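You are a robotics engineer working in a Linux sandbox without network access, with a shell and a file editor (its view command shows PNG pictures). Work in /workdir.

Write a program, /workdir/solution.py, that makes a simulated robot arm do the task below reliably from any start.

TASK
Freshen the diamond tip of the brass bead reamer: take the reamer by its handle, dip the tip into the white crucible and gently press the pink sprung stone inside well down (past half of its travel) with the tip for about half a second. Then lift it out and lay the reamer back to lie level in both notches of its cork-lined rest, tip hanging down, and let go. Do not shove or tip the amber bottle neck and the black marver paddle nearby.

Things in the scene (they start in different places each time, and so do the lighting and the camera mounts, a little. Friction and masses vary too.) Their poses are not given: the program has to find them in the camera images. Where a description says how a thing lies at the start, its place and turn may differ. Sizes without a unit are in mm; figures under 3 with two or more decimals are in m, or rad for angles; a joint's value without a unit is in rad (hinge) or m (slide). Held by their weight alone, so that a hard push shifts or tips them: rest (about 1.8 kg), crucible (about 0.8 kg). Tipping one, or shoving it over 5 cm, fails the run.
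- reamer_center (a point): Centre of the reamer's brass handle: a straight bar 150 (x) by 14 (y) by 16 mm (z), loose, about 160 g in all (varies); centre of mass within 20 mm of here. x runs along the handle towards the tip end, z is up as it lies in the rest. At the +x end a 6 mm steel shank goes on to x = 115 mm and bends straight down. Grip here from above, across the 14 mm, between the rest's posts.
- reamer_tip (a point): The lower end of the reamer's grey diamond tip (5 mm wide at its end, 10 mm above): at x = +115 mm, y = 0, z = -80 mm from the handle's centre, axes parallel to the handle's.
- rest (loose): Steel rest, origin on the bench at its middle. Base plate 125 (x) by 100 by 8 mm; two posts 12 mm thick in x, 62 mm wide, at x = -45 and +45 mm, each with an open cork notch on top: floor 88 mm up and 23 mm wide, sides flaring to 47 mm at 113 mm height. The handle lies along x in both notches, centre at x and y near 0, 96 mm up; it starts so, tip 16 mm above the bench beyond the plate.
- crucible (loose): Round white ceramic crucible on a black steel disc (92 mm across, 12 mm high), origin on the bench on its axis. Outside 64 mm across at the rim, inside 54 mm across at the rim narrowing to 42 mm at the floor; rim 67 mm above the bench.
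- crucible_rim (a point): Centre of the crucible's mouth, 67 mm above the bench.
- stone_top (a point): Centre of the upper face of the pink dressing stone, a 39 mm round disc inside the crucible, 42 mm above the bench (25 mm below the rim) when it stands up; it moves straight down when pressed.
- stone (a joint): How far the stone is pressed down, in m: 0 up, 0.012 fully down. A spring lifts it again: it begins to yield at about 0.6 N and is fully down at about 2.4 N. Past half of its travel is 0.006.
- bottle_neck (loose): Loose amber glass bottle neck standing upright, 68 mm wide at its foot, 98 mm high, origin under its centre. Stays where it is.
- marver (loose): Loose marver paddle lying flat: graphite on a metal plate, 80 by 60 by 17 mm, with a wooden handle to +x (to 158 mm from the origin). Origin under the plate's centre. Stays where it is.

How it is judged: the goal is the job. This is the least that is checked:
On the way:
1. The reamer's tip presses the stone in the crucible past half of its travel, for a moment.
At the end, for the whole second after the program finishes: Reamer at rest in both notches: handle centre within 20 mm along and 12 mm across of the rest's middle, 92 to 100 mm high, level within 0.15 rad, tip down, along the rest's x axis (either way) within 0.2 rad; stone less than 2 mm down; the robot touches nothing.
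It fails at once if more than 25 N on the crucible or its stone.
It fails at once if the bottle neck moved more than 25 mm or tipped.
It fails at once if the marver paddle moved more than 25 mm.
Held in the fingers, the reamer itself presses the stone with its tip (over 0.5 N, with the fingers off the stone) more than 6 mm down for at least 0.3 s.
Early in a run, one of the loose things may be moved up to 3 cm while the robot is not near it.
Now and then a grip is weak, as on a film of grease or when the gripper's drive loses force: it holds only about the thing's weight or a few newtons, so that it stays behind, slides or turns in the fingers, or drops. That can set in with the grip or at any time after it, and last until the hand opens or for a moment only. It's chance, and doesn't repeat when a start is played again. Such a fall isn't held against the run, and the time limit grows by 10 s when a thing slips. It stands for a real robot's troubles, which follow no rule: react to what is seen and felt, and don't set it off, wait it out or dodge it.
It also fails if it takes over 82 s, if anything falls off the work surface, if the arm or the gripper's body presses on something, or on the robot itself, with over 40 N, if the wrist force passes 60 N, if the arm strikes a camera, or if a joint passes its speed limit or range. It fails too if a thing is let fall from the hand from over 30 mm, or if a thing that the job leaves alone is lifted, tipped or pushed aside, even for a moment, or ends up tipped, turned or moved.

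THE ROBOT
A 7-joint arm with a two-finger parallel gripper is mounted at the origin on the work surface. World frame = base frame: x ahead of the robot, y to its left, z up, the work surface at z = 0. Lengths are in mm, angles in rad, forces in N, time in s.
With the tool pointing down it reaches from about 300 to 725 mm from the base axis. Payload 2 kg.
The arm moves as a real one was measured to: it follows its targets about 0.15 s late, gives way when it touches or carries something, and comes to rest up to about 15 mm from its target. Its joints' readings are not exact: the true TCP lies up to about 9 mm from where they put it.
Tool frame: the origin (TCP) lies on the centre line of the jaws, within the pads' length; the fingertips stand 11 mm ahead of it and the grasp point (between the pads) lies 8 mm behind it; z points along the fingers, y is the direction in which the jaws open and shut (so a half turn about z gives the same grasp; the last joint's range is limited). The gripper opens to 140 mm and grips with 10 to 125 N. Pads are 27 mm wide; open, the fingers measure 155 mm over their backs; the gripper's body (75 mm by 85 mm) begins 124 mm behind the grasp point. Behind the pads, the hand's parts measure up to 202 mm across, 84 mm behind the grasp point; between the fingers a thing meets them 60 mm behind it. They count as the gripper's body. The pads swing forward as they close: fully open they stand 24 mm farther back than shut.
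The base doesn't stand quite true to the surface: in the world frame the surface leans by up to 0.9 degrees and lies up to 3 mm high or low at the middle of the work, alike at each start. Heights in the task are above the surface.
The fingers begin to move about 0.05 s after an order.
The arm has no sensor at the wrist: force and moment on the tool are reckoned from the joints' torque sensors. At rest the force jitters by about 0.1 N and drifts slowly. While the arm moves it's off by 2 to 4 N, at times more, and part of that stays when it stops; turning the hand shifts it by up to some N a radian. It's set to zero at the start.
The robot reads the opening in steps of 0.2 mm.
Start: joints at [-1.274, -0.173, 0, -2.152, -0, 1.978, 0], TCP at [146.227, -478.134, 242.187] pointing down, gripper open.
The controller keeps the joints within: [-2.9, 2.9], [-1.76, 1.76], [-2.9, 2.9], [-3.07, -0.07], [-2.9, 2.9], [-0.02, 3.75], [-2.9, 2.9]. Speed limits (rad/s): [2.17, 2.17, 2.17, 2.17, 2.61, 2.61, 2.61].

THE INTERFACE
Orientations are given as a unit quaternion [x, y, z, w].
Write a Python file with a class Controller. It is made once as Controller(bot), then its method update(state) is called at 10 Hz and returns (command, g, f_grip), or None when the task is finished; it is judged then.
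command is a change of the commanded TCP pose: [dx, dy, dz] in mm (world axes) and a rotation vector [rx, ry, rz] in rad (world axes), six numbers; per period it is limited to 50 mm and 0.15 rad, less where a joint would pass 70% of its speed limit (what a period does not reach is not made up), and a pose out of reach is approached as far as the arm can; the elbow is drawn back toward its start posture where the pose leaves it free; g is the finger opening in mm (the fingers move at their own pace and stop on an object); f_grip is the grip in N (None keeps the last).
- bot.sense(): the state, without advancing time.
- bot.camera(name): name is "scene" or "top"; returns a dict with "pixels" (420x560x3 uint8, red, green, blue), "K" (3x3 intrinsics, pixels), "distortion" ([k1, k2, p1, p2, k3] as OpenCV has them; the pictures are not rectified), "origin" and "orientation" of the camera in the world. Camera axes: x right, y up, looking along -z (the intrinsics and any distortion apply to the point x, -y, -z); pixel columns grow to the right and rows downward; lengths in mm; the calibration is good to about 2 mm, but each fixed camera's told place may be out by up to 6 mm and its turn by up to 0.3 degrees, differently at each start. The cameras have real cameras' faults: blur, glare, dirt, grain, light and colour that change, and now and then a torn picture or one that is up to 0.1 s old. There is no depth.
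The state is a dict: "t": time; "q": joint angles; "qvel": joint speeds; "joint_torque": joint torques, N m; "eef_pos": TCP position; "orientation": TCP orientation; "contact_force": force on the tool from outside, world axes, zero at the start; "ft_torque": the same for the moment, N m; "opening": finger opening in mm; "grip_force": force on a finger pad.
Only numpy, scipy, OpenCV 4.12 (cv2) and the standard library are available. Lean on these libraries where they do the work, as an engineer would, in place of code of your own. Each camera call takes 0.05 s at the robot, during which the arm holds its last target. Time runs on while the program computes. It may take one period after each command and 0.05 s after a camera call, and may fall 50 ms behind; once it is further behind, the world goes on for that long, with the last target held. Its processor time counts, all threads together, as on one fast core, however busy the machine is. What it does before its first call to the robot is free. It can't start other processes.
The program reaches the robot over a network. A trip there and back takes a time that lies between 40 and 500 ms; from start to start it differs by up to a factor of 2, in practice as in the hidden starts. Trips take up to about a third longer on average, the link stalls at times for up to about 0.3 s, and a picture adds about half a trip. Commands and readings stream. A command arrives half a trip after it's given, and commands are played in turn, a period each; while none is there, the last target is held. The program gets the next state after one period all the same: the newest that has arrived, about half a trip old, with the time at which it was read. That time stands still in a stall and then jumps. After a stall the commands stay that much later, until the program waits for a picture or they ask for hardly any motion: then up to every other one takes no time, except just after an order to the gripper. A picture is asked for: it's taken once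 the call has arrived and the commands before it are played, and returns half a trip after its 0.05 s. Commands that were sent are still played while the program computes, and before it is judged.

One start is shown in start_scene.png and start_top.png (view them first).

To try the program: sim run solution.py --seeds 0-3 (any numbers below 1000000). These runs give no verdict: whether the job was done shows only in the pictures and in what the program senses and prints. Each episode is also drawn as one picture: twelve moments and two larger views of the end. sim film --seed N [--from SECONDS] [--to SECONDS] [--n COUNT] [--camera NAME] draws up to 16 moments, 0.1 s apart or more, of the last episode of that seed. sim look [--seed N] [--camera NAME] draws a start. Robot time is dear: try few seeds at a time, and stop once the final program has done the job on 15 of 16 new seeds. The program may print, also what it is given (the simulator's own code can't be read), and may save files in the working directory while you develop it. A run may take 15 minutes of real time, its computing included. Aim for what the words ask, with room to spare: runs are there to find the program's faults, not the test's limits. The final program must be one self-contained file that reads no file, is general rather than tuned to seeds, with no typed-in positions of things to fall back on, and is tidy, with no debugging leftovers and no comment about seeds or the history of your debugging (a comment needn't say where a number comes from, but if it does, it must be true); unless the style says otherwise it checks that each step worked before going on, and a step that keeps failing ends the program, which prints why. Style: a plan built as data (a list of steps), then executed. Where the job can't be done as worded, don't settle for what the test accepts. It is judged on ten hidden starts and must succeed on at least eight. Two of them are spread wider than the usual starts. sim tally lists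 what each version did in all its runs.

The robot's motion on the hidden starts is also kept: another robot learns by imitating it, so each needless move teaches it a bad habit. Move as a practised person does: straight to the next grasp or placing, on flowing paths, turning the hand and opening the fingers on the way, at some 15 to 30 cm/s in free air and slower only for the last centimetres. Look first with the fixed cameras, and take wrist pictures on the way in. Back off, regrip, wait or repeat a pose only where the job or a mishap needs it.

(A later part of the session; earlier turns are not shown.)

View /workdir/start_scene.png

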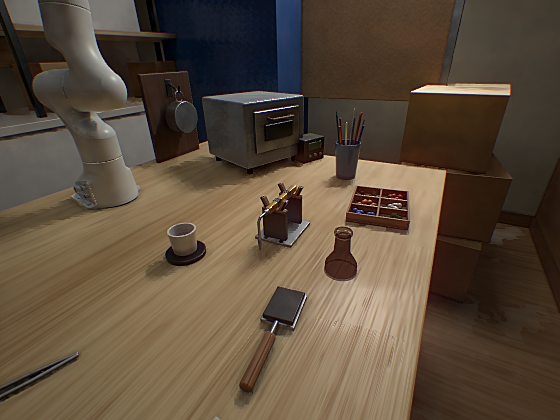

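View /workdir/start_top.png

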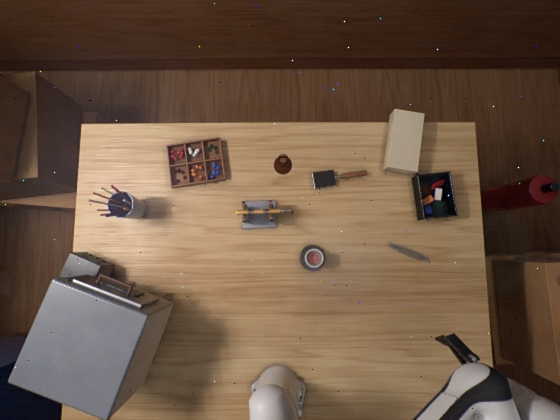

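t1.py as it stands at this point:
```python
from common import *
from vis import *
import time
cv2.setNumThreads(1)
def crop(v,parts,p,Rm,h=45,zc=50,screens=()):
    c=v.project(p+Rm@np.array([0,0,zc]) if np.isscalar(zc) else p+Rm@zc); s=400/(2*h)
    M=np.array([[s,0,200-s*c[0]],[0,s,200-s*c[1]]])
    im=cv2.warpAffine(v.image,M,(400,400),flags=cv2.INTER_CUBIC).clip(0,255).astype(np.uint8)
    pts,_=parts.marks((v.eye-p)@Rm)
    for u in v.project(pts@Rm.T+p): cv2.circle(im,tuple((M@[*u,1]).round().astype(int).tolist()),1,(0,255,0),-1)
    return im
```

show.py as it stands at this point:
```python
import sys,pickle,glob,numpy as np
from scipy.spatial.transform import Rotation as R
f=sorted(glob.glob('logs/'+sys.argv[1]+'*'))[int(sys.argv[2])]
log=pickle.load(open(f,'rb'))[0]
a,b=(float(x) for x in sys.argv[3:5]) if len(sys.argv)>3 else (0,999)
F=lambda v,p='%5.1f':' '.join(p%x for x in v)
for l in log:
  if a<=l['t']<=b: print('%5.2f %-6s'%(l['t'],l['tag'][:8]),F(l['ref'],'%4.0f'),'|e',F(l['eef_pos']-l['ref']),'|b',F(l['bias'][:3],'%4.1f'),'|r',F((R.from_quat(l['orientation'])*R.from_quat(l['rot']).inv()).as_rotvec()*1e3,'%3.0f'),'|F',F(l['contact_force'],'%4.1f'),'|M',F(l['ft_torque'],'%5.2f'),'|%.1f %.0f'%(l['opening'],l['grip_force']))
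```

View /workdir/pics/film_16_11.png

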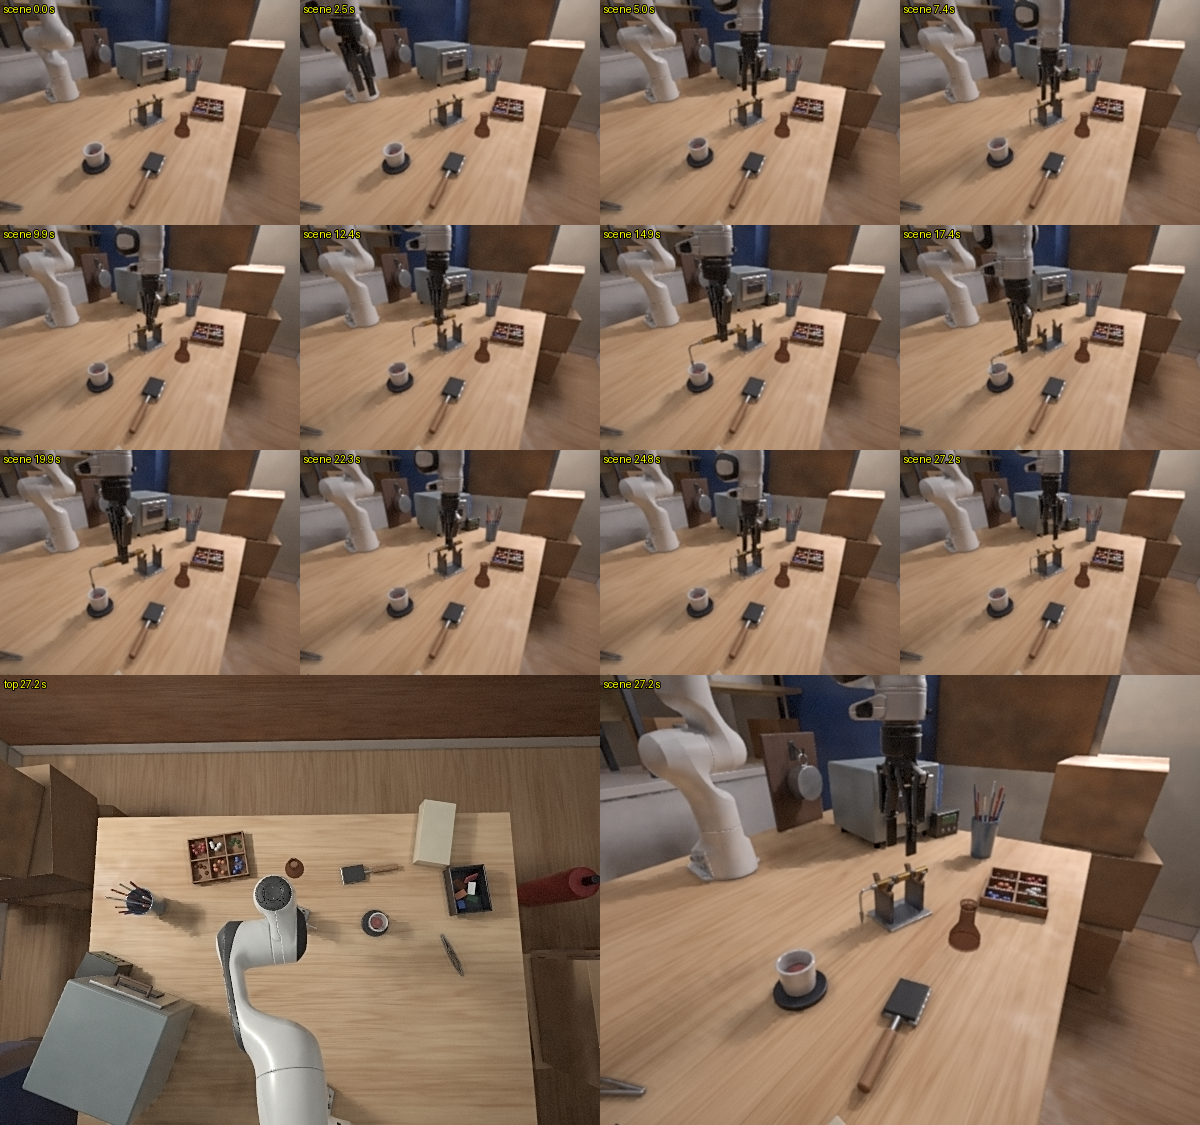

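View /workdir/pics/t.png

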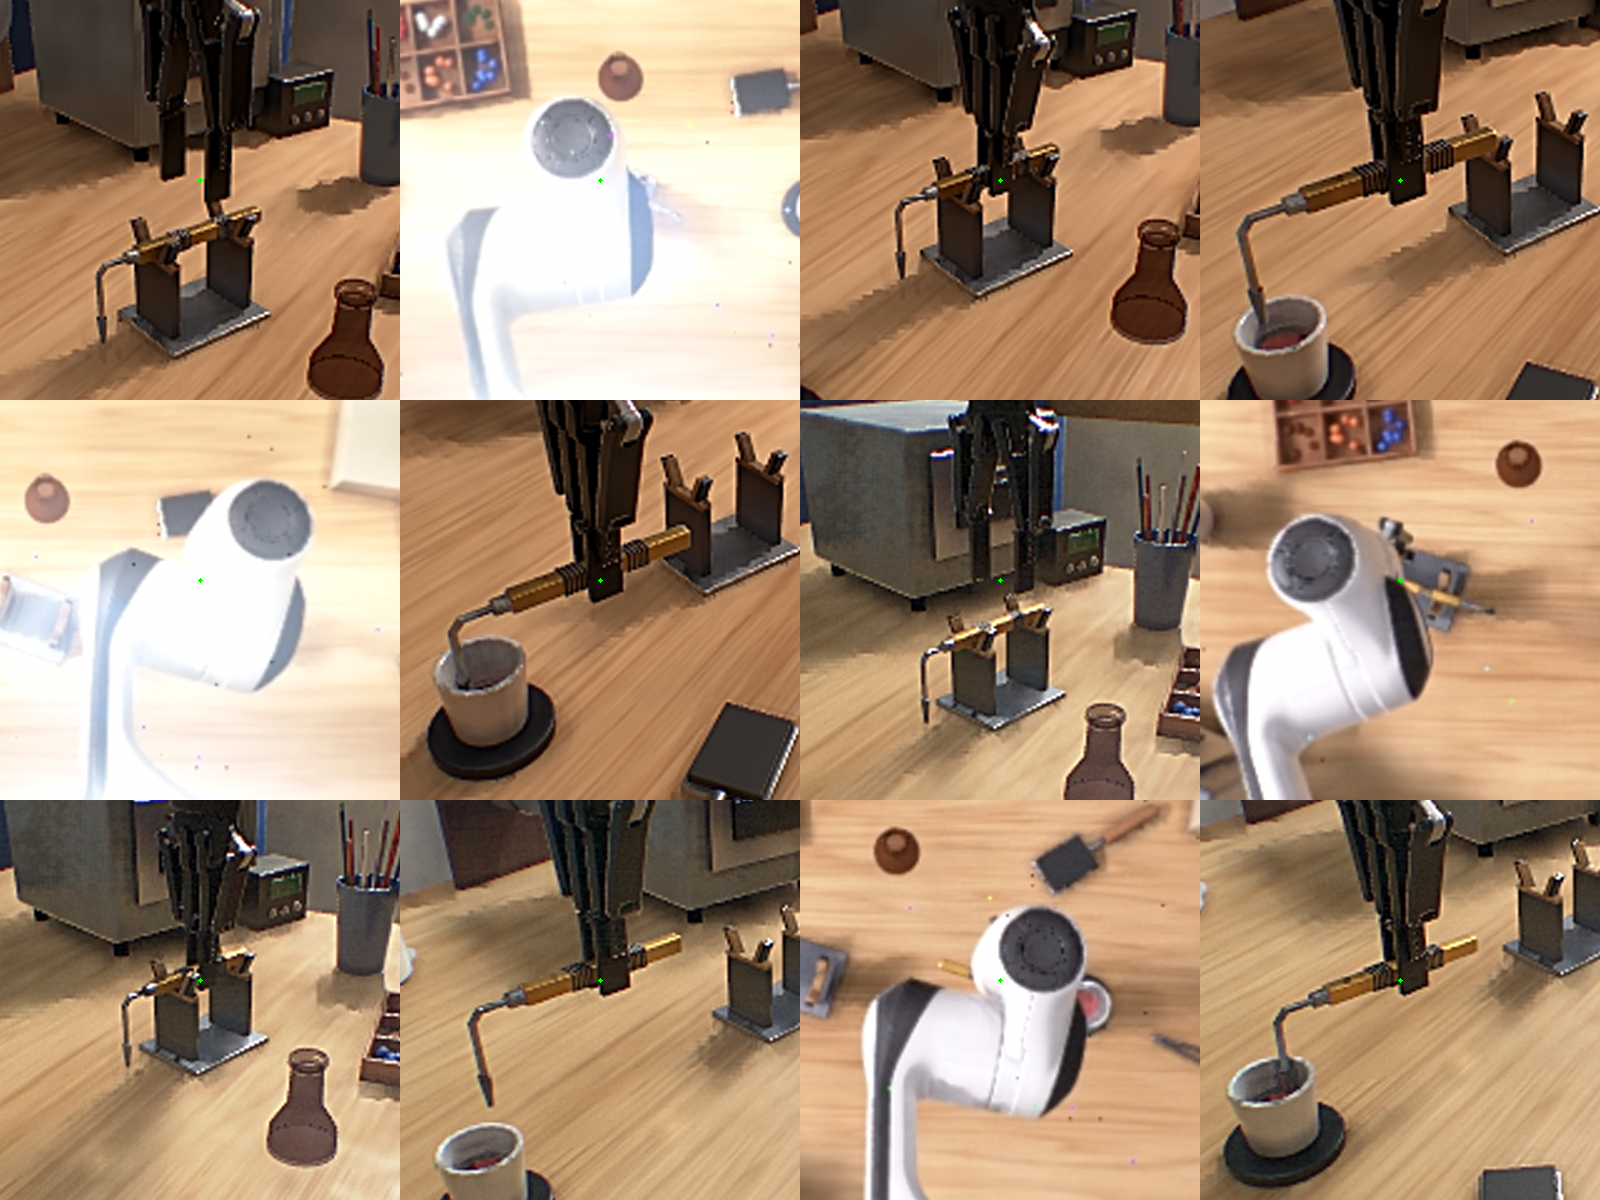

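```bash
cd /workdir; cat > t5.py <<'E'
from t1 import *
DH=[(0,333,0),(0,0,-1),(0,316,1),(82.5,0,1),(-82.5,384,-1),(0,0,1),(88,0,1)]
def jac(q,tcp):
    Rm=np.eye(3);p=np.zeros(3);C=[]
    for (a,d,al),t in zip(DH,q):
        p=p+Rm[:,0]*a; Rm=Rm@turn('x',al*np.pi/2)@turn('z',t); p=p+Rm[:,2]*d
        C.append(np.r_[np.cross(Rm[:,2],tcp-p),Rm[:,2]])
    return np.array(C).T,(tcp-p)@Rm
np.set_printoptions(precision=2,suppress=True,linewidth=200)
if __name__=='__main__':
 for f in sorted(glob.glob('logs/exp*')):
  log,shots=pickle.load(open(f,'rb'))
  print(jac(log[100]['q'],log[100]['eef_pos'])[1])
  W=np.r_[1,1,1,250,250,250]
  for lag in (3.5,4,4.5):
   for w in(.001,.004):
    s=np.zeros(7);A=[];b=[];tg=[]
    for i in range(6,len(log)):
        l=log[i]; s=np.clip(s+(l['q']-log[i-1]['q'])/w,-1,1)
        k=int(lag); c=lambda j:log[j]['ref']+log[j]['bias']
        cm=c(i-k)*(1-lag+k)+c(i-k-1)*(lag-k)
        if np.linalg.norm(c(i-1)-c(i-7))>12 or l['tag'] in('close','lay','open','out'): continue
        e=np.r_[l['eef_pos']-cm,(R.from_quat(l['orientation'])*R.from_quat(l['rot']).inv()).as_rotvec()]
        A.append(-jac(l['q'],l['eef_pos'])[0]*s*W[:,None]); b.append(e*W)
    A=np.vstack(A);b=np.concatenate(b);x=np.linalg.lstsq(A,b,rcond=None)[0]
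    print(lag,w,x*1e3,b.reshape(-1,6).std(0),np.sqrt(((b-A@x).reshape(-1,6)**2).mean(0)))
  for l in log[25:75:4]: print(l['t'],l['q']*100)
  fs=[]
  for tag,n,sh,st in shots:
    if n=='scene':
        if not fs: T=View(shots[0][2]); c0=fit_upright(T,CRUCIBLE,candidates(T,CRUCIBLE,[np.eye(3)],1)[0][0],0,9)
        fs.append(fit_upright(View(sh),CRUCIBLE,c0.place,0,45)); print(tag,st['t'],fs[-1])
E
python3 t5.py; python3 show.py exp 1 | grep -E "press|close" | cut -c1-150
```

```text
[ -0.     0.   339.87]
3.5 0.001 [-2.1   1.35 -3.06 -0.57 11.86 11.19 13.49] [3.79 2.01 3.35 2.26 4.09 2.81] [2.77 1.4  3.81 1.96 3.46 2.41]
3.5 0.004 [-1.57  0.82 -2.94 -0.56 11.46 10.55 13.8 ] [3.79 2.01 3.35 2.26 4.09 2.81] [2.8  1.45 3.89 2.08 3.49 2.36]
4 0.001 [-2.13  1.01 -3.06 -0.75 11.78 10.82 13.46] [3.68 1.98 3.06 2.26 4.09 2.81] [2.63 1.39 3.65 1.98 3.41 2.4 ]
4 0.004 [-1.56  0.47 -2.91 -0.76 11.41 10.17 13.78] [3.68 1.98 3.06 2.26 4.09 2.81] [2.65 1.43 3.72 2.1  3.44 2.36]
4.5 0.001 [-2.15  0.63 -3.06 -0.96 11.71 10.42 13.43] [3.59 1.95 2.75 2.26 4.09 2.81] [2.5  1.39 3.48 2.   3.36 2.39]
4.5 0.004 [-1.56  0.1  -2.89 -0.99 11.35  9.78 13.75] [3.59 1.95 2.75 2.26 4.09 2.81] [2.51 1.43 3.54 2.12 3.39 2.36]
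3.175 [ -73.98  -18.47   65.05 -231.34   12.62  216.14  162.99]
3.5917 [ -60.17    4.13   66.6  -213.95   -3.01  216.9   197.33]
3.9833 [ -48.31   13.85   59.39 -205.49   -8.02  216.9   208.23]
4.3833 [ -43.54   14.06   54.36 -204.95   -8.04  216.9   208.38]
4.7833 [ -36.23   14.06   46.96 -204.55   -8.04  216.9   208.38]
5.1917 [ -29.88   14.06   40.48 -204.04   -8.04  216.9   208.38]
6.25 [ -19.75   13.22   30.64 -203.59   -6.48  216.87  208.38]
6.6417 [ -17.84   13.24   28.64 -204.03   -6.39  216.87  208.38]
7.05 [ -13.77   17.42   24.42 -207.17   -6.39  221.    208.38]
7.4417 [ -10.49   20.69   20.99 -208.55   -6.39  225.74  208.38]
7.8333 [  -7.83   20.69   18.3  -208.55   -6.39  226.01  208.38]
8.4833 [  -4.28   21.76   14.62 -208.55   -6.32  227.72  208.38]
8.8833 [  -3.39   22.     13.42 -208.18   -6.13  228.81  208.38]
 0.3667 Fit(score=0.6474435329437256, place=array([ 554.2, -273. ,    0. ]), yaw=np.float64(0.0))
int 5.9167 Fit(score=0.6522167921066284, place=array([ 546. , -247.6,    0. ]), yaw=np.float64(0.0))
down 8.3833 Fit(score=0.6542060971260071, place=array([ 546. , -247.6,    0. ]), yaw=np.float64(0.0))
close 9.8083 Fit(score=0.6608468890190125, place=array([ 546. , -247.6,    0. ]), yaw=np.float64(0.0))
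lift 11.4333 Fit(score=0.6550248861312866, place=array([ 546. , -247.6,    0. ]), yaw=np.float64(0.0))
carry 14.1833 Fit(score=0.602806568145752, place=array([ 546. , -247.6,    0. ]), yaw=np.float64(0.0))
press 18.5417 Fit(score=0.6063013672828674, place=array([ 546., -248.,    0.]), yaw=np.float64(0.0))
open 25.8583 Fit(score=0.653476893901825, place=array([ 546. , -247.6,    0. ]), yaw=np.float64(0.0))
[ -0.     0.   339.87]
3.5 0.001 [-6.77  5.05 -5.4  -2.39 14.46  8.57 11.24] [3.57 2.   4.42 2.08 3.3  2.5 ] [3.45 1.78 4.14 2.16 4.42 2.73]
3.5 0.004 [-3.6   5.08 -2.61 -2.97 14.69  8.87 12.02] [3.57 2.   4.42 2.08 3.3  2.5 ] [3.3  1.82 4.42 2.17 4.24 2.74]
4 0.001 [-6.75  4.54 -5.37 -2.46 14.36  8.2  11.21] [3.46 2.   4.12 2.08 3.3  2.5 ] [3.31 1.81 4.   2.19 4.39 2.72]
4 0.004 [-3.6   4.57 -2.61 -3.07 14.6   8.48 12.  ] [3.46 2.   4.12 2.08 3.3  2.5 ] [3.15 1.84 4.26 2.19 4.2  2.73]
4.5 0.001 [-6.74  4.   -5.35 -2.55 14.25  7.82 11.18] [3.38 2.01 3.82 2.08 3.3  2.5 ] [3.19 1.83 3.87 2.21 4.35 2.71]
4.5 0.004 [-3.6   4.   -2.6  -3.17 14.51  8.08 11.97] [3.38 2.01 3.82 2.08 3.3  2.5 ] [3.03 1.87 4.11 2.22 4.16 2.72]
3.2417 [ -67.77  -35.11   78.75 -240.99   27.    214.43  164.58]
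3.6417 [ -58.32   -5.25   86.28 -221.08    2.76  217.55  206.11]
4.0417 [ -42.98   12.4    77.76 -208.84   -9.3   217.55  223.38]
4.45 [ -32.32   13.06   67.01 -207.59   -9.32  217.55  223.54]
4.8 [ -24.42   13.06   58.99 -207.11   -9.32  217.55  223.54]
5.2417 [ -18.41   12.59   52.93 -206.79   -8.96  217.55  223.54]
6.4083 [  -5.21   10.57   39.77 -206.79   -6.56  217.    223.54]
6.8083 [  -3.09   10.57   37.57 -207.15   -6.5   217.    223.54]
7.2167 [   2.27   14.21   32.08 -210.58   -6.5   220.91  223.54]
7.6167 [   6.71   17.95   27.46 -212.16   -6.5   226.24  223.54]
8.025 [  10.39   17.96   23.75 -212.16   -6.5   226.6   223.54]
8.675 [  15.03   19.75   18.82 -211.58   -6.5   228.61  223.54]
9.075 [  16.21   19.94   17.51 -211.24   -6.45  228.88  223.54]
 0.4333 Fit(score=0.628344714641571, place=array([ 490.4, -202. ,    0. ]), yaw=np.float64(0.0))
int 6.05 Fit(score=0.6300872564315796, place=array([ 496.8, -222.2,    0. ]), yaw=np.float64(0.0))
down 8.575 Fit(score=0.6154884099960327, place=array([ 496.8, -222.2,    0. ]), yaw=np.float64(0.0))
close 10.0167 Fit(score=0.6120514869689941, place=array([ 496.8, -222.2,    0. ]), yaw=np.float64(0.0))
lift 11.675 Fit(score=0.6275292634963989, place=array([ 496.8, -222.2,    0. ]), yaw=np.float64(0.0))
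carry 14.4833 Fit(score=0.6066761612892151, place=array([ 496.8, -222.2,    0. ]), yaw=np.float64(0.0))
press 18.9 Fit(score=0.5845870971679688, place=array([ 496.4, -221.2,    0. ]), yaw=np.float64(0.0))
open 26.2 Fit(score=0.6192890405654907, place=array([ 497.2, -220.4,    0. ]), yaw=np.float64(0.0))
 8.32 close   534  183   88 |e  -5.6  -2.7   4.7 |b  5.1  3.1 -0.7 |r -19  20   1 |F -1.2  1.6  2.5 |M  0.25 -0.03  0.03 |60.0 0
 8.68 close   534  183   88 |e  -2.3  -2.0  -0.4 |b  5.1  3.1 -0.7 |r -19  17   1 |F -1.7  1.3  2.8 |M  0.39 -0.04  0.16 |60.0 0
 8.79 close   534  183   88 |e  -1.7  -1.7  -0.5 |b  5.1  3.1 -0.7 |r -19  17   1 |F -2.1  1.3  2.4 |M  0.36 -0.12  0.23 |56.0 0
 8.88 close   534  183   88 |e  -1.5  -1.8  -0.4 |b  5.1  3.1 -0.7 |r -19  17   1 |F -2.3  1.1  2.6 |M  0.35 -0.11  0.24 |35.6 0
 8.98 close   534  183   88 |e  -0.1  -1.9  -0.0 |b  5.1  3.1 -0.7 |r -19  14  -0 |F -1.5  0.6  2.5 |M  0.25 -0.29  0.23 |11.4 60
 9.07 close   534  183   88 |e   0.1  -2.2  -0.1 |b  5.1  3.1 -0.7 |r -20  13  -0 |F -2.1  0.2  3.5 |M  0.09  0.01  0.20 |11.4 60
 9.18 close   534  183   88 |e   0.2  -2.2  -0.1 |b  5.1  3.1 -0.7 |r -21  13   0 |F -2.8 -0.1  4.5 |M  0.12  0.23  0.22 |11.4 60
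 9.28 close   534  183   88 |e   0.3  -2.2  -0.1 |b  5.1  3.1 -0.7 |r -22  13   0 |F -3.0  0.3  4.4 |M  0.17  0.26  0.23 |11.4 60
 9.39 close   534  183   88 |e   0.4  -2.2  -0.1 |b  5.1  3.1 -0.7 |r -22  12   0 |F -2.9  0.0  4.4 |M  0.18  0.23  0.22 |11.4 60
 9.46 close   534  183   88 |e   0.4  -2.2  -0.1 |b  5.1  3.1 -0.7 |r -22  12   0 |F -3.0  0.2  4.3 |M  0.17  0.25  0.23 |11.4 60
 9.57 close   534  183   88 |e   0.5  -2.1  -0.1 |b  5.1  3.1 -0.7 |r -23  12  -1 |F -3.1  0.2  4.1 |M  0.14  0.26  0.25 |11.4 60
 9.69 close   534  183   88 |e   0.5  -2.1  -0.1 |b  5.1  3.1 -0.7 |r -23  12  -2 |F -3.2  0.1  4.1 |M  0.15  0.22  0.27 |11.4 60
15.53 press   526  -99  127 |e  -1.7   0.7  16.5 |b  5.3  3.9  2.7 |r -20  33  -9 |F -0.4  1.3 -1.1 |M  0.04 -0.14 -0.06 |11.4 60
15.62 press   526  -99  125 |e  -0.5   0.9  13.7 |b  5.3  3.9  2.7 |r -20  32  -8 |F -1.5  1.6  6.3 |M -0.70  0.61 -0.12 |11.4 61
15.74 press   526  -99  124 |e  -0.5   0.8  14.9 |b  5.3  3.9  2.7 |r -20  32  -9 |F -1.8  1.9  7.5 |M -0.59  0.68 -0.16 |11.4 61
15.84 press   526  -99  123 |e  -0.5   0.9  16.0 |b  5.3  3.9  2.7 |r -20  32  -8 |F -1.8  1.8  7.6 |M -0.61  0.67 -0.16 |11.4 61
15.94 press   526  -99  122 |e  -0.4   1.1  16.8 |b  5.3  3.9  2.7 |r -20  31  -8 |F -1.6  1.5  7.2 |M -0.37  0.48 -0.05 |11.4 61
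16.05 press   526  -99  120 |e  -0.1   1.6  17.2 |b  5.3  3.9  2.7 |r -20  29  -7 |F -1.4  2.0  7.7 |M -0.34  0.42 -0.05 |11.4 61
16.13 press   526  -99  119 |e   0.1   1.9  17.6 |b  5.3  3.9  2.7 |r -20  28  -6 |F -1.5  2.2  7.5 |M -0.25  0.30  0.00 |11.4 61
16.23 press   526  -99  118 |e   0.6   2.2  17.8 |b  5.3  3.9  2.7 |r -20  26  -6 |F -1.4  2.1  8.0 |M -0.33  0.32  0.03 |11.4 61
16.34 press   526  -99  116 |e   1.1   2.0  17.7 |b  5.3  3.9  2.7 |r -20  25  -6 |F -1.0 -2.2  1.0 |M -1.84 -0.23  0.36 |11.4 60
16.43 press   526  -99  115 |e   0.5   0.4  14.2 |b  5.3  3.9  2.7 |r -20  25  -7 |F  0.5  0.5 -1.1 |M -0.43 -0.28 -0.06 |11.4 60
16.54 press   526  -99  114 |e   0.2  -1.0   7.7 |b  5.3  3.9  2.7 |r -20  27  -7 |F  0.1  0.7 -1.8 |M -0.41 -0.39  0.01 |11.4 60
16.64 press   526  -99  113 |e   0.8  -1.0   6.1 |b  5.3  3.9  2.7 |r -20  28  -6 |F  0.5  0.4 -1.2 |M -0.31 -0.34 -0.00 |11.4 60
16.74 press   526  -99  111 |e   1.2  -0.6   7.0 |b  5.3  3.9  2.7 |r -20  27  -6 |F  0.1  0.4 -0.9 |M -0.30 -0.37  0.06 |11.4 60
16.84 press   526  -99  110 |e   1.3  -0.5   8.2 |b  5.3  3.9  2.7 |r -20  27  -6 |F  0.1  0.3 -0.5 |M -0.24 -0.36  0.07 |11.4 60
16.94 press   526  -99  109 |e   1.3  -0.5   9.0 |b  5.3  3.9  2.7 |r -20  27  -6 |F  0.3  0.5 -0.3 |M -0.25 -0.35  0.05 |11.4 60
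17.05 press   526  -99  108 |e   1.4  -0.5   9.0 |b  5.3  3.9  2.7 |r -20  26  -6 |F  0.1  0.6 -0.3 |M -0.30 -0.40  0.08 |11.4 60
17.13 press   526  -99  106 |e   1.6  -0.5   9.1 |b  5.3  3.9  2.7 |r -20  25  -6 |F  0.1  0.0 -0.3 |M -0.27 -0.44  0.16 |11.4 60
17.24 press   526  -99  105 |e   1.7  -0.6   8.8 |b  5.3  3.9  2.7 |r -20  25  -6 |F -0.1  0.2 -0.1 |M -0.30 -0.42  0.16 |11.4 60
17.35 press   526  -99  104 |e   1.8  -0.7   8.7 |b  5.3  3.9  2.7 |r -20  25  -6 |F -0.1  0.1 -0.3 |M -0.38 -0.45  0.16 |11.4 60
17.43 press   526  -99  102 |e   1.9  -0.8   9.0 |b  5.3  3.9  2.7 |r -20  25  -6 |F  0.1 -0.6 -0.3 |M -0.40 -0.44  0.18 |11.4 60
17.54 press   526  -99  101 |e   2.0  -1.0   8.9 |b  5.3  3.9  2.7 |r -20  25  -6 |F -0.3 -0.2 -0.6 |M -0.53 -0.50  0.21 |11.4 60
17.64 press   526  -99  100 |e   2.0  -1.1   9.1 |b  5.3  3.9  2.7 |r -20  25  -6 |F -0.0 -0.2 -0.3 |M -0.54 -0.45  0.16 |11.4 60
17.75 press   526  -99   99 |e   2.1  -1.1   9.1 |b  5.3  3.9  2.7 |r -20  24  -6 |F -0.1 -0.6 -0.2 |M -0.61 -0.44  0.18 |11.4 60
17.84 press   526  -99   97 |e   2.1  -1.2   9.5 |b  5.3  3.9  2.7 |r -20  24  -6 |F  0.3 -0.2 -0.1 |M -0.72 -0.41  0.10 |11.4 60
17.94 press   526  -99   96 |e   2.1  -1.2   9.9 |b  5.3  3.9  2.7 |r -20  24  -6 |F -0.1 -0.8  0.5 |M -0.69 -0.39  0.20 |11.4 60
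18.04 press   526  -99   96 |e   2.2  -1.2   9.0 |b  5.3  3.9  2.7 |r -20  24  -6 |F -0.2 -0.7  0.8 |M -0.73 -0.37  0.19 |11.4 60
18.15 press   526  -99   96 |e   2.2  -1.3   8.0 |b  5.3  3.9  2.7 |r -20  24  -6 |F -0.4 -0.6  0.7 |M -0.84 -0.40  0.22 |11.4 60
18.24 press   526  -99   96 |e   2.3  -1.4   7.0 |b  5.3  3.9  2.7 |r -20  23  -6 |F -0.2 -0.8  0.9 |M -0.90 -0.37  0.20 |11.4 60
18.34 press   526  -99   96 |e   2.3  -1.4   6.0 |b  5.3  3.9  2.7 |r -20  23  -7 |F -0.3 -0.6  1.3 |M -0.89 -0.32  0.18 |11.4 60
18.43 press   526  -99   96 |e   2.4  -1.4   5.7 |b  5.3  3.9  2.7 |r -19  23  -7 |F -0.3 -0.5  1.8 |M -0.84 -0.28  0.16 |11.4 60
18.54 press   526  -99   96 |e   2.4  -1.4   5.7 |b  5.3  3.9  2.7 |r -19  23  -7 |F -0.3 -0.7  1.7 |M -0.89 -0.26  0.17 |11.4 60
```

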